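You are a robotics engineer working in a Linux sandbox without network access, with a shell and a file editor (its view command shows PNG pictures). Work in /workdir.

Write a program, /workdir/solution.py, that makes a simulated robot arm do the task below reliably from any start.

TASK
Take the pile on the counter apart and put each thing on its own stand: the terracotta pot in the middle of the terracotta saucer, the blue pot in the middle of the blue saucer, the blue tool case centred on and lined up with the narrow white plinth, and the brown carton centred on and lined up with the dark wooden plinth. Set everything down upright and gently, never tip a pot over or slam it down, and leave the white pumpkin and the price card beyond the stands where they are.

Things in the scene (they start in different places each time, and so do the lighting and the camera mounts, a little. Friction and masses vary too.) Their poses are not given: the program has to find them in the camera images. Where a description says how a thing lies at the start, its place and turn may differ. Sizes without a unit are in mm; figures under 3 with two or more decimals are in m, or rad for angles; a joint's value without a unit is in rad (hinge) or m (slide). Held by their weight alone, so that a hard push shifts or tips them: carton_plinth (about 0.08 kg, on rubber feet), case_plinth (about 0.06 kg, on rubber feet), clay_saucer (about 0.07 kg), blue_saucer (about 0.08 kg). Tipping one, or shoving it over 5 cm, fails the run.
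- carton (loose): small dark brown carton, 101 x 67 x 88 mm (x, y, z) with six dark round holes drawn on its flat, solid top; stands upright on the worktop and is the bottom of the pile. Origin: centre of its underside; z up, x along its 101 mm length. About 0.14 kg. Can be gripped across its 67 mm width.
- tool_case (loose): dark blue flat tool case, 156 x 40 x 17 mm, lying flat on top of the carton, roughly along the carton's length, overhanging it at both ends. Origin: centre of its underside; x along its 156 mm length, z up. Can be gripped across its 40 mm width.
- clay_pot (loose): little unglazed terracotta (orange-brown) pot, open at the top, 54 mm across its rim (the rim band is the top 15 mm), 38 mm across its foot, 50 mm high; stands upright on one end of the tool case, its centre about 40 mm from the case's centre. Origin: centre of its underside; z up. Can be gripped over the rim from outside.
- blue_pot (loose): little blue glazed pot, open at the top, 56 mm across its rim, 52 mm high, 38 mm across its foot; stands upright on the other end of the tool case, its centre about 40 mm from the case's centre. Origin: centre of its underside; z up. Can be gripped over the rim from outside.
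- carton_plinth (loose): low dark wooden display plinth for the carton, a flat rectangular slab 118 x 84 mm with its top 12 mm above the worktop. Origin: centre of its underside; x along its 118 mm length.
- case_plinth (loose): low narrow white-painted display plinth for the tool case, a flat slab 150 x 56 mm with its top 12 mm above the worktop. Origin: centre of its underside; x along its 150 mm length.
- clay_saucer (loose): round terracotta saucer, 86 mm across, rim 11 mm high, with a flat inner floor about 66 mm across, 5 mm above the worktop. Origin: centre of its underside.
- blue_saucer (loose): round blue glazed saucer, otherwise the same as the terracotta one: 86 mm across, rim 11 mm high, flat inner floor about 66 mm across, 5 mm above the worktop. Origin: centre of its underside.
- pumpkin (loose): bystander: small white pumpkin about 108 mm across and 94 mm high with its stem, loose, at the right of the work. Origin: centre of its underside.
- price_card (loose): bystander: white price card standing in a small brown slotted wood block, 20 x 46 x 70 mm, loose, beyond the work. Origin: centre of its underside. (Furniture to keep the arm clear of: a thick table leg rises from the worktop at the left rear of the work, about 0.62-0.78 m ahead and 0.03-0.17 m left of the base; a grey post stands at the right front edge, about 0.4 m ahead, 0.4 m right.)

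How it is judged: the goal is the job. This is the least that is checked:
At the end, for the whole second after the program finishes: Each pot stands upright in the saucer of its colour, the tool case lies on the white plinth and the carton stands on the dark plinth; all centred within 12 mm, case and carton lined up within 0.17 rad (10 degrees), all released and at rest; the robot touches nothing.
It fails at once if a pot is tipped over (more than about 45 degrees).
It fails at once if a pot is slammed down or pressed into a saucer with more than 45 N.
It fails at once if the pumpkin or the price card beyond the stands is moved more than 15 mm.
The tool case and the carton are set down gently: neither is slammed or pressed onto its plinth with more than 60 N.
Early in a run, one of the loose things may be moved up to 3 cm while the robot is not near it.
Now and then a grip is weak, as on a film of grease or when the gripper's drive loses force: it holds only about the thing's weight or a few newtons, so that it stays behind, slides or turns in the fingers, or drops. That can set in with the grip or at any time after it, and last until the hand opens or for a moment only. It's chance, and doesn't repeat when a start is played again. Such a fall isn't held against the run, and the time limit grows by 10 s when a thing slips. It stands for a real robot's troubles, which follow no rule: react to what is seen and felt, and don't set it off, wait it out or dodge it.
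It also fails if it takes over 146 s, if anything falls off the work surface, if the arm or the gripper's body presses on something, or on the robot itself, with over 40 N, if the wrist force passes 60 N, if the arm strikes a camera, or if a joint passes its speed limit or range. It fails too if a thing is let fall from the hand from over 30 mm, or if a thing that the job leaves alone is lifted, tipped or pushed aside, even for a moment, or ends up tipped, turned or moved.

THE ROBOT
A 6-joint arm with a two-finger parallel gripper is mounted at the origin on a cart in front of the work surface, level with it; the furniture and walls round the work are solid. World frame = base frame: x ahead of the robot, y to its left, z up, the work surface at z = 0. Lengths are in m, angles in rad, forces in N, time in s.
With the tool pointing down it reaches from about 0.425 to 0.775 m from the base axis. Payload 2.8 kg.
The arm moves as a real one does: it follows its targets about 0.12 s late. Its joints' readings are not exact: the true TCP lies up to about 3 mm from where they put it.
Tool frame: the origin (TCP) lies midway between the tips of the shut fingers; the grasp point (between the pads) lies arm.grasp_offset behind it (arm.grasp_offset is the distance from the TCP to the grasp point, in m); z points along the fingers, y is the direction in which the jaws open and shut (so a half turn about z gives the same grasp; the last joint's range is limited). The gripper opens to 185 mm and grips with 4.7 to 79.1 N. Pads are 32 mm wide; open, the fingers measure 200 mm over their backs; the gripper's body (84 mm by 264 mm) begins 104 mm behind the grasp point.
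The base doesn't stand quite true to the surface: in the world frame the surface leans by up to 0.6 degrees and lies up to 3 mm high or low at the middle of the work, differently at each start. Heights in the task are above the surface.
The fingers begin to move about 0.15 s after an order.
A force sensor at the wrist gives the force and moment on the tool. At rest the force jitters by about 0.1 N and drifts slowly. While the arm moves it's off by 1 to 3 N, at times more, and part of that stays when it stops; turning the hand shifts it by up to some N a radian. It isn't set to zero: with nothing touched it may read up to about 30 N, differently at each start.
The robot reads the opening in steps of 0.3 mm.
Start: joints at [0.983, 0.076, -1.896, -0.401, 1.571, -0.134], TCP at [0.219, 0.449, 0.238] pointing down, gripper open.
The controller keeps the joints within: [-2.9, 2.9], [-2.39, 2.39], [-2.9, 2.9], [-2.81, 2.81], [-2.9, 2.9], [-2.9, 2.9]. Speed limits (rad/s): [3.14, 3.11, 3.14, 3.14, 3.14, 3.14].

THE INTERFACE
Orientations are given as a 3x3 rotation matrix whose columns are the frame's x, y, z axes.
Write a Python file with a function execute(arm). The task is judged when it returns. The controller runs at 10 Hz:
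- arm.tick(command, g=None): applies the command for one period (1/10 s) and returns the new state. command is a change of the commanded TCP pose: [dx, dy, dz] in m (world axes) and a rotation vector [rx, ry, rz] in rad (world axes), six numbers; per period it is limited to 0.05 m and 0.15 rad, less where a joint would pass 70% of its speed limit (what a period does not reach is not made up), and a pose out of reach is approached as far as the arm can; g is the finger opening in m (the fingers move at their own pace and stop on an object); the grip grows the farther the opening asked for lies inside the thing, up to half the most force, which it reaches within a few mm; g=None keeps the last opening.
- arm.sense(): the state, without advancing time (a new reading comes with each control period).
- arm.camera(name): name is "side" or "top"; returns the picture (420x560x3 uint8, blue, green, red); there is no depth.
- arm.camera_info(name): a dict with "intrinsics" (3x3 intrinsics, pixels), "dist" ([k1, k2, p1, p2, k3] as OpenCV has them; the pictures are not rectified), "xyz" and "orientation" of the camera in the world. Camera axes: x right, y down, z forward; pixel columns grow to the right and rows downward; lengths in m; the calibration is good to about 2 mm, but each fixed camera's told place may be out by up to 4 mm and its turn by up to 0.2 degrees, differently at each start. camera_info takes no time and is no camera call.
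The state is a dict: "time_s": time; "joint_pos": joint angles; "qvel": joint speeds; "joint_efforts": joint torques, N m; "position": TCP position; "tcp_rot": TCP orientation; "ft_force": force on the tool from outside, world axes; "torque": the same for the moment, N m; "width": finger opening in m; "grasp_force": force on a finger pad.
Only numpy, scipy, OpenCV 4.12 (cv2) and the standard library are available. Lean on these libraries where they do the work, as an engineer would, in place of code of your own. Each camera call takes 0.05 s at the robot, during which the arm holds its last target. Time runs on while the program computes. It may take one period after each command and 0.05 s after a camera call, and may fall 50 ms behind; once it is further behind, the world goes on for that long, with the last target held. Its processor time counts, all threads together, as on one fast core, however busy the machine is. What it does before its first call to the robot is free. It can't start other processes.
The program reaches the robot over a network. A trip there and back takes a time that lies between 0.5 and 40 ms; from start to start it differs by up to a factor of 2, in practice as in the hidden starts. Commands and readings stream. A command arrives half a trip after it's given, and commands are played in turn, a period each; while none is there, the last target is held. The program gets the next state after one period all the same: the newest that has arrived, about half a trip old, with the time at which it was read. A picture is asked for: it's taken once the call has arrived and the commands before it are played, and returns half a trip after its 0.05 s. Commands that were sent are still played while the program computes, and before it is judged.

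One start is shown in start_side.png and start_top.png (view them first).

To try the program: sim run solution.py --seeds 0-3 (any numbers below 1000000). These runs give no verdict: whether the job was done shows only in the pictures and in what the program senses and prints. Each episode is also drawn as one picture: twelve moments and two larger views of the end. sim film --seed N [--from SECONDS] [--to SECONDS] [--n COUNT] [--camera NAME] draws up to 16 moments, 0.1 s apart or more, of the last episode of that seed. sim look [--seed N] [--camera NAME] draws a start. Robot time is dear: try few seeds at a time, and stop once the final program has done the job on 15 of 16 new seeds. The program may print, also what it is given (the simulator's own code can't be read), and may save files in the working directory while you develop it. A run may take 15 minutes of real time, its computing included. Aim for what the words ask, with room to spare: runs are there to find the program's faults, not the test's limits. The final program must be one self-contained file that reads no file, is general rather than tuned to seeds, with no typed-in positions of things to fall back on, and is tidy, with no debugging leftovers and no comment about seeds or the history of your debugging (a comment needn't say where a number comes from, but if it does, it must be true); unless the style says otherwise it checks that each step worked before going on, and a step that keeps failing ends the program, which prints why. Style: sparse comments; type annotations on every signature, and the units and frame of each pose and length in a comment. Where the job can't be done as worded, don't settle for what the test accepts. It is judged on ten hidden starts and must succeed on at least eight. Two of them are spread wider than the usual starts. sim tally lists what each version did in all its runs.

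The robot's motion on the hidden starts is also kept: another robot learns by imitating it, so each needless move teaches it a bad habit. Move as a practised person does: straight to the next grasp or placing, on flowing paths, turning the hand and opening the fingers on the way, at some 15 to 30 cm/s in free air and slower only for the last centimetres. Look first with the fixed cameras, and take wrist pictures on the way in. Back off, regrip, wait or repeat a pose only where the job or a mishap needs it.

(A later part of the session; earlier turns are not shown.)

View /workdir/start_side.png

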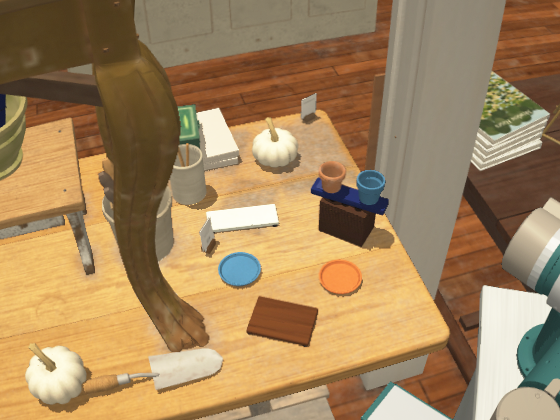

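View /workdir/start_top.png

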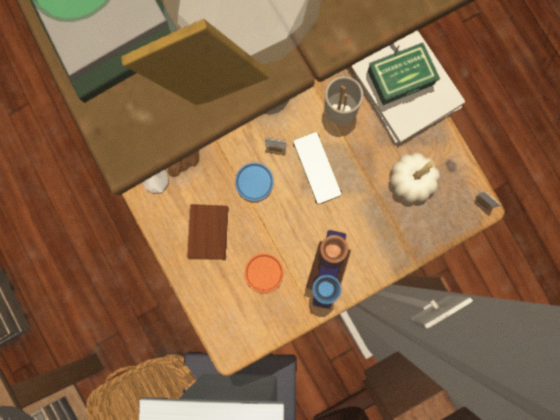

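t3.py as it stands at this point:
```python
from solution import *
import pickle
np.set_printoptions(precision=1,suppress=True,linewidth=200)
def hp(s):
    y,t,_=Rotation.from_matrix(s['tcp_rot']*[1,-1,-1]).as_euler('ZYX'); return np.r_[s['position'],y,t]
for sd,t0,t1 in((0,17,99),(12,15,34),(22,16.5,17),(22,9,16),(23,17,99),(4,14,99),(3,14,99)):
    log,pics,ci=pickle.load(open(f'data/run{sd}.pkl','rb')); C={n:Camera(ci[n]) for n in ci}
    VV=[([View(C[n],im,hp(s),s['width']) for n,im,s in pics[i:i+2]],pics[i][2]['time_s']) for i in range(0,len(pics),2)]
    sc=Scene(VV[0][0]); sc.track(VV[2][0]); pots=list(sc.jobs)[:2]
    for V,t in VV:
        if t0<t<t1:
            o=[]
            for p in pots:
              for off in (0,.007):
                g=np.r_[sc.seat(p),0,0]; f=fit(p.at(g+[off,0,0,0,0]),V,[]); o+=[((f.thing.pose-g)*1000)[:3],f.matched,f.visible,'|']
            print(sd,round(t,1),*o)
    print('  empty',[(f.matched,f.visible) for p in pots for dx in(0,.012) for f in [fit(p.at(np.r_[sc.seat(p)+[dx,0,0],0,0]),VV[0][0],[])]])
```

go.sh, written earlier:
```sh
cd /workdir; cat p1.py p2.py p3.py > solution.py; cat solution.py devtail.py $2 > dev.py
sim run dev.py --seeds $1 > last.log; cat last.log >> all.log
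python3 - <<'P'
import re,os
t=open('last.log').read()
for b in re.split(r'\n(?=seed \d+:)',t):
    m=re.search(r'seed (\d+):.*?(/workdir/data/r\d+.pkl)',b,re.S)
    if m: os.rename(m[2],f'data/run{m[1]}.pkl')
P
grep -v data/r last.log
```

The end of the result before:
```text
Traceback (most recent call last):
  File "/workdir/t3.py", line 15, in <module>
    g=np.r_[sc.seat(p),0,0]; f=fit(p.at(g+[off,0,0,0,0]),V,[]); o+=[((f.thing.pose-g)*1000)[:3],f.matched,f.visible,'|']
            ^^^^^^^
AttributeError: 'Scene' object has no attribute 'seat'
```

```bash
cd /workdir; sed -i 's/sc.seat(p)/sc.jobs[p].seat()/g' t3.py; python3 t3.py | grep empty; OMP_NUM_THREADS=1 python3 tp.py "range(64)" .010 | grep -v "c[123]\.. "; time bash go.sh 101,102,105,106 inj.py
```

```text
  empty [(0, 160), (5, 160), (28, 106), (31, 106)]
  empty [(5, 151), (5, 159), (33, 110), (29, 111)]
  empty [(19, 146), (22, 146), (29, 114), (28, 114)]
  empty [(19, 146), (22, 146), (29, 114), (28, 114)]
  empty [(3, 154), (5, 154), (21, 118), (17, 119)]
  empty [(0, 163), (2, 163), (31, 110), (30, 110)]
  empty [(11, 154), (8, 154), (30, 115), (30, 115)]
11 weak terracotta pot 98 169
13 carton         c4.2 [ 0.63 -0.19  1.37] [ 0.4  -0.21  1.37] dark tilt -0.10 w101 legA 175 legB 170 postA  36 postB   9 reach  75 ends 9 path 9
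23 tool case      c10.0 [ 0.44 -0.23  1.22] [ 0.6  -0.24  1.57] free tilt 0.30 w156 legA 156 legB 104 postA  83 postB  28 reach  90 ends 28 path 28
32 carton         c4.5 [ 0.62 -0.11  0.15] [ 0.56 -0.09  0.15] free tilt -0.00 w67 legA 123 legB  63 postA 116 postB  91 reach  47 ends 47 path 47
42 tool case      c4.3 [ 0.54  0.04 -1.22] [ 0.55 -0.35  1.93] whit tilt 0.60 w156 legA  86 legB  24 postA  59 postB  18 reach  32 ends 18 path 16
44 carton         c33.1 [ 0.55 -0.32 -1.28] [ 0.69 -0.05  1.58] dark tilt -0.20 w101 legA  96 legB  71 postA  15 postB   1 reach  95 ends 1 path 1
52 weak terracotta pot 107 165
[[0.03  0.039]
 [0.151 0.1  ]
 [1.024 0.284]]
seed 101: stopped at 0.00 s: the program stopped with an error, or used up its computing time (0.0 s)
  peaks (forces smoothed over 0.04 s; joint_speed as a share of its limit): {'wrist_N': 0.0, 'joint_speed': 0.0}
  printed:
    Traceback (most recent call last):
      File "/workdir/dev.py", line 1195, in <module>
        _place=Job.place; _tick=W.tick; INJ={'n':0,'left':None}
               ^^^^^^^^^
    AttributeError: type object 'Job' has no attribute 'place'
seed 102: stopped at 0.00 s: the program stopped with an error, or used up its computing time (0.0 s)
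  peaks (forces smoothed over 0.04 s; joint_speed as a share of its limit): {'wrist_N': 0.0, 'joint_speed': 0.0}
  printed:
    Traceback (most recent call last):
      File "/workdir/dev.py", line 1195, in <module>
        _place=Job.place; _tick=W.tick; INJ={'n':0,'left':None}
               ^^^^^^^^^
    AttributeError: type object 'Job' has no attribute 'place'
seed 105: stopped at 0.00 s: the program stopped with an error, or used up its computing time (0.0 s)
  peaks (forces smoothed over 0.04 s; joint_speed as a share of its limit): {'wrist_N': 0.0, 'joint_speed': 0.0}
  printed:
    Traceback (most recent call last):
      File "/workdir/dev.py", line 1195, in <module>
        _place=Job.place; _tick=W.tick; INJ={'n':0,'left':None}
               ^^^^^^^^^
    AttributeError: type object 'Job' has no attribute 'place'
seed 106: stopped at 0.00 s: the program stopped with an error, or used up its computing time (0.0 s)
  peaks (forces smoothed over 0.04 s; joint_speed as a share of its limit): {'wrist_N': 0.0, 'joint_speed': 0.0}
  printed:
    Traceback (most recent call last):
      File "/workdir/dev.py", line 1195, in <module>
        _place=Job.place; _tick=W.tick; INJ={'n':0,'left':None}
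               ^^^^^^^^^
    AttributeError: type object 'Job' has no attribute 'place'
4 run

real	0m3.238s
user	0m0.089s
sys	0m0.023s
```

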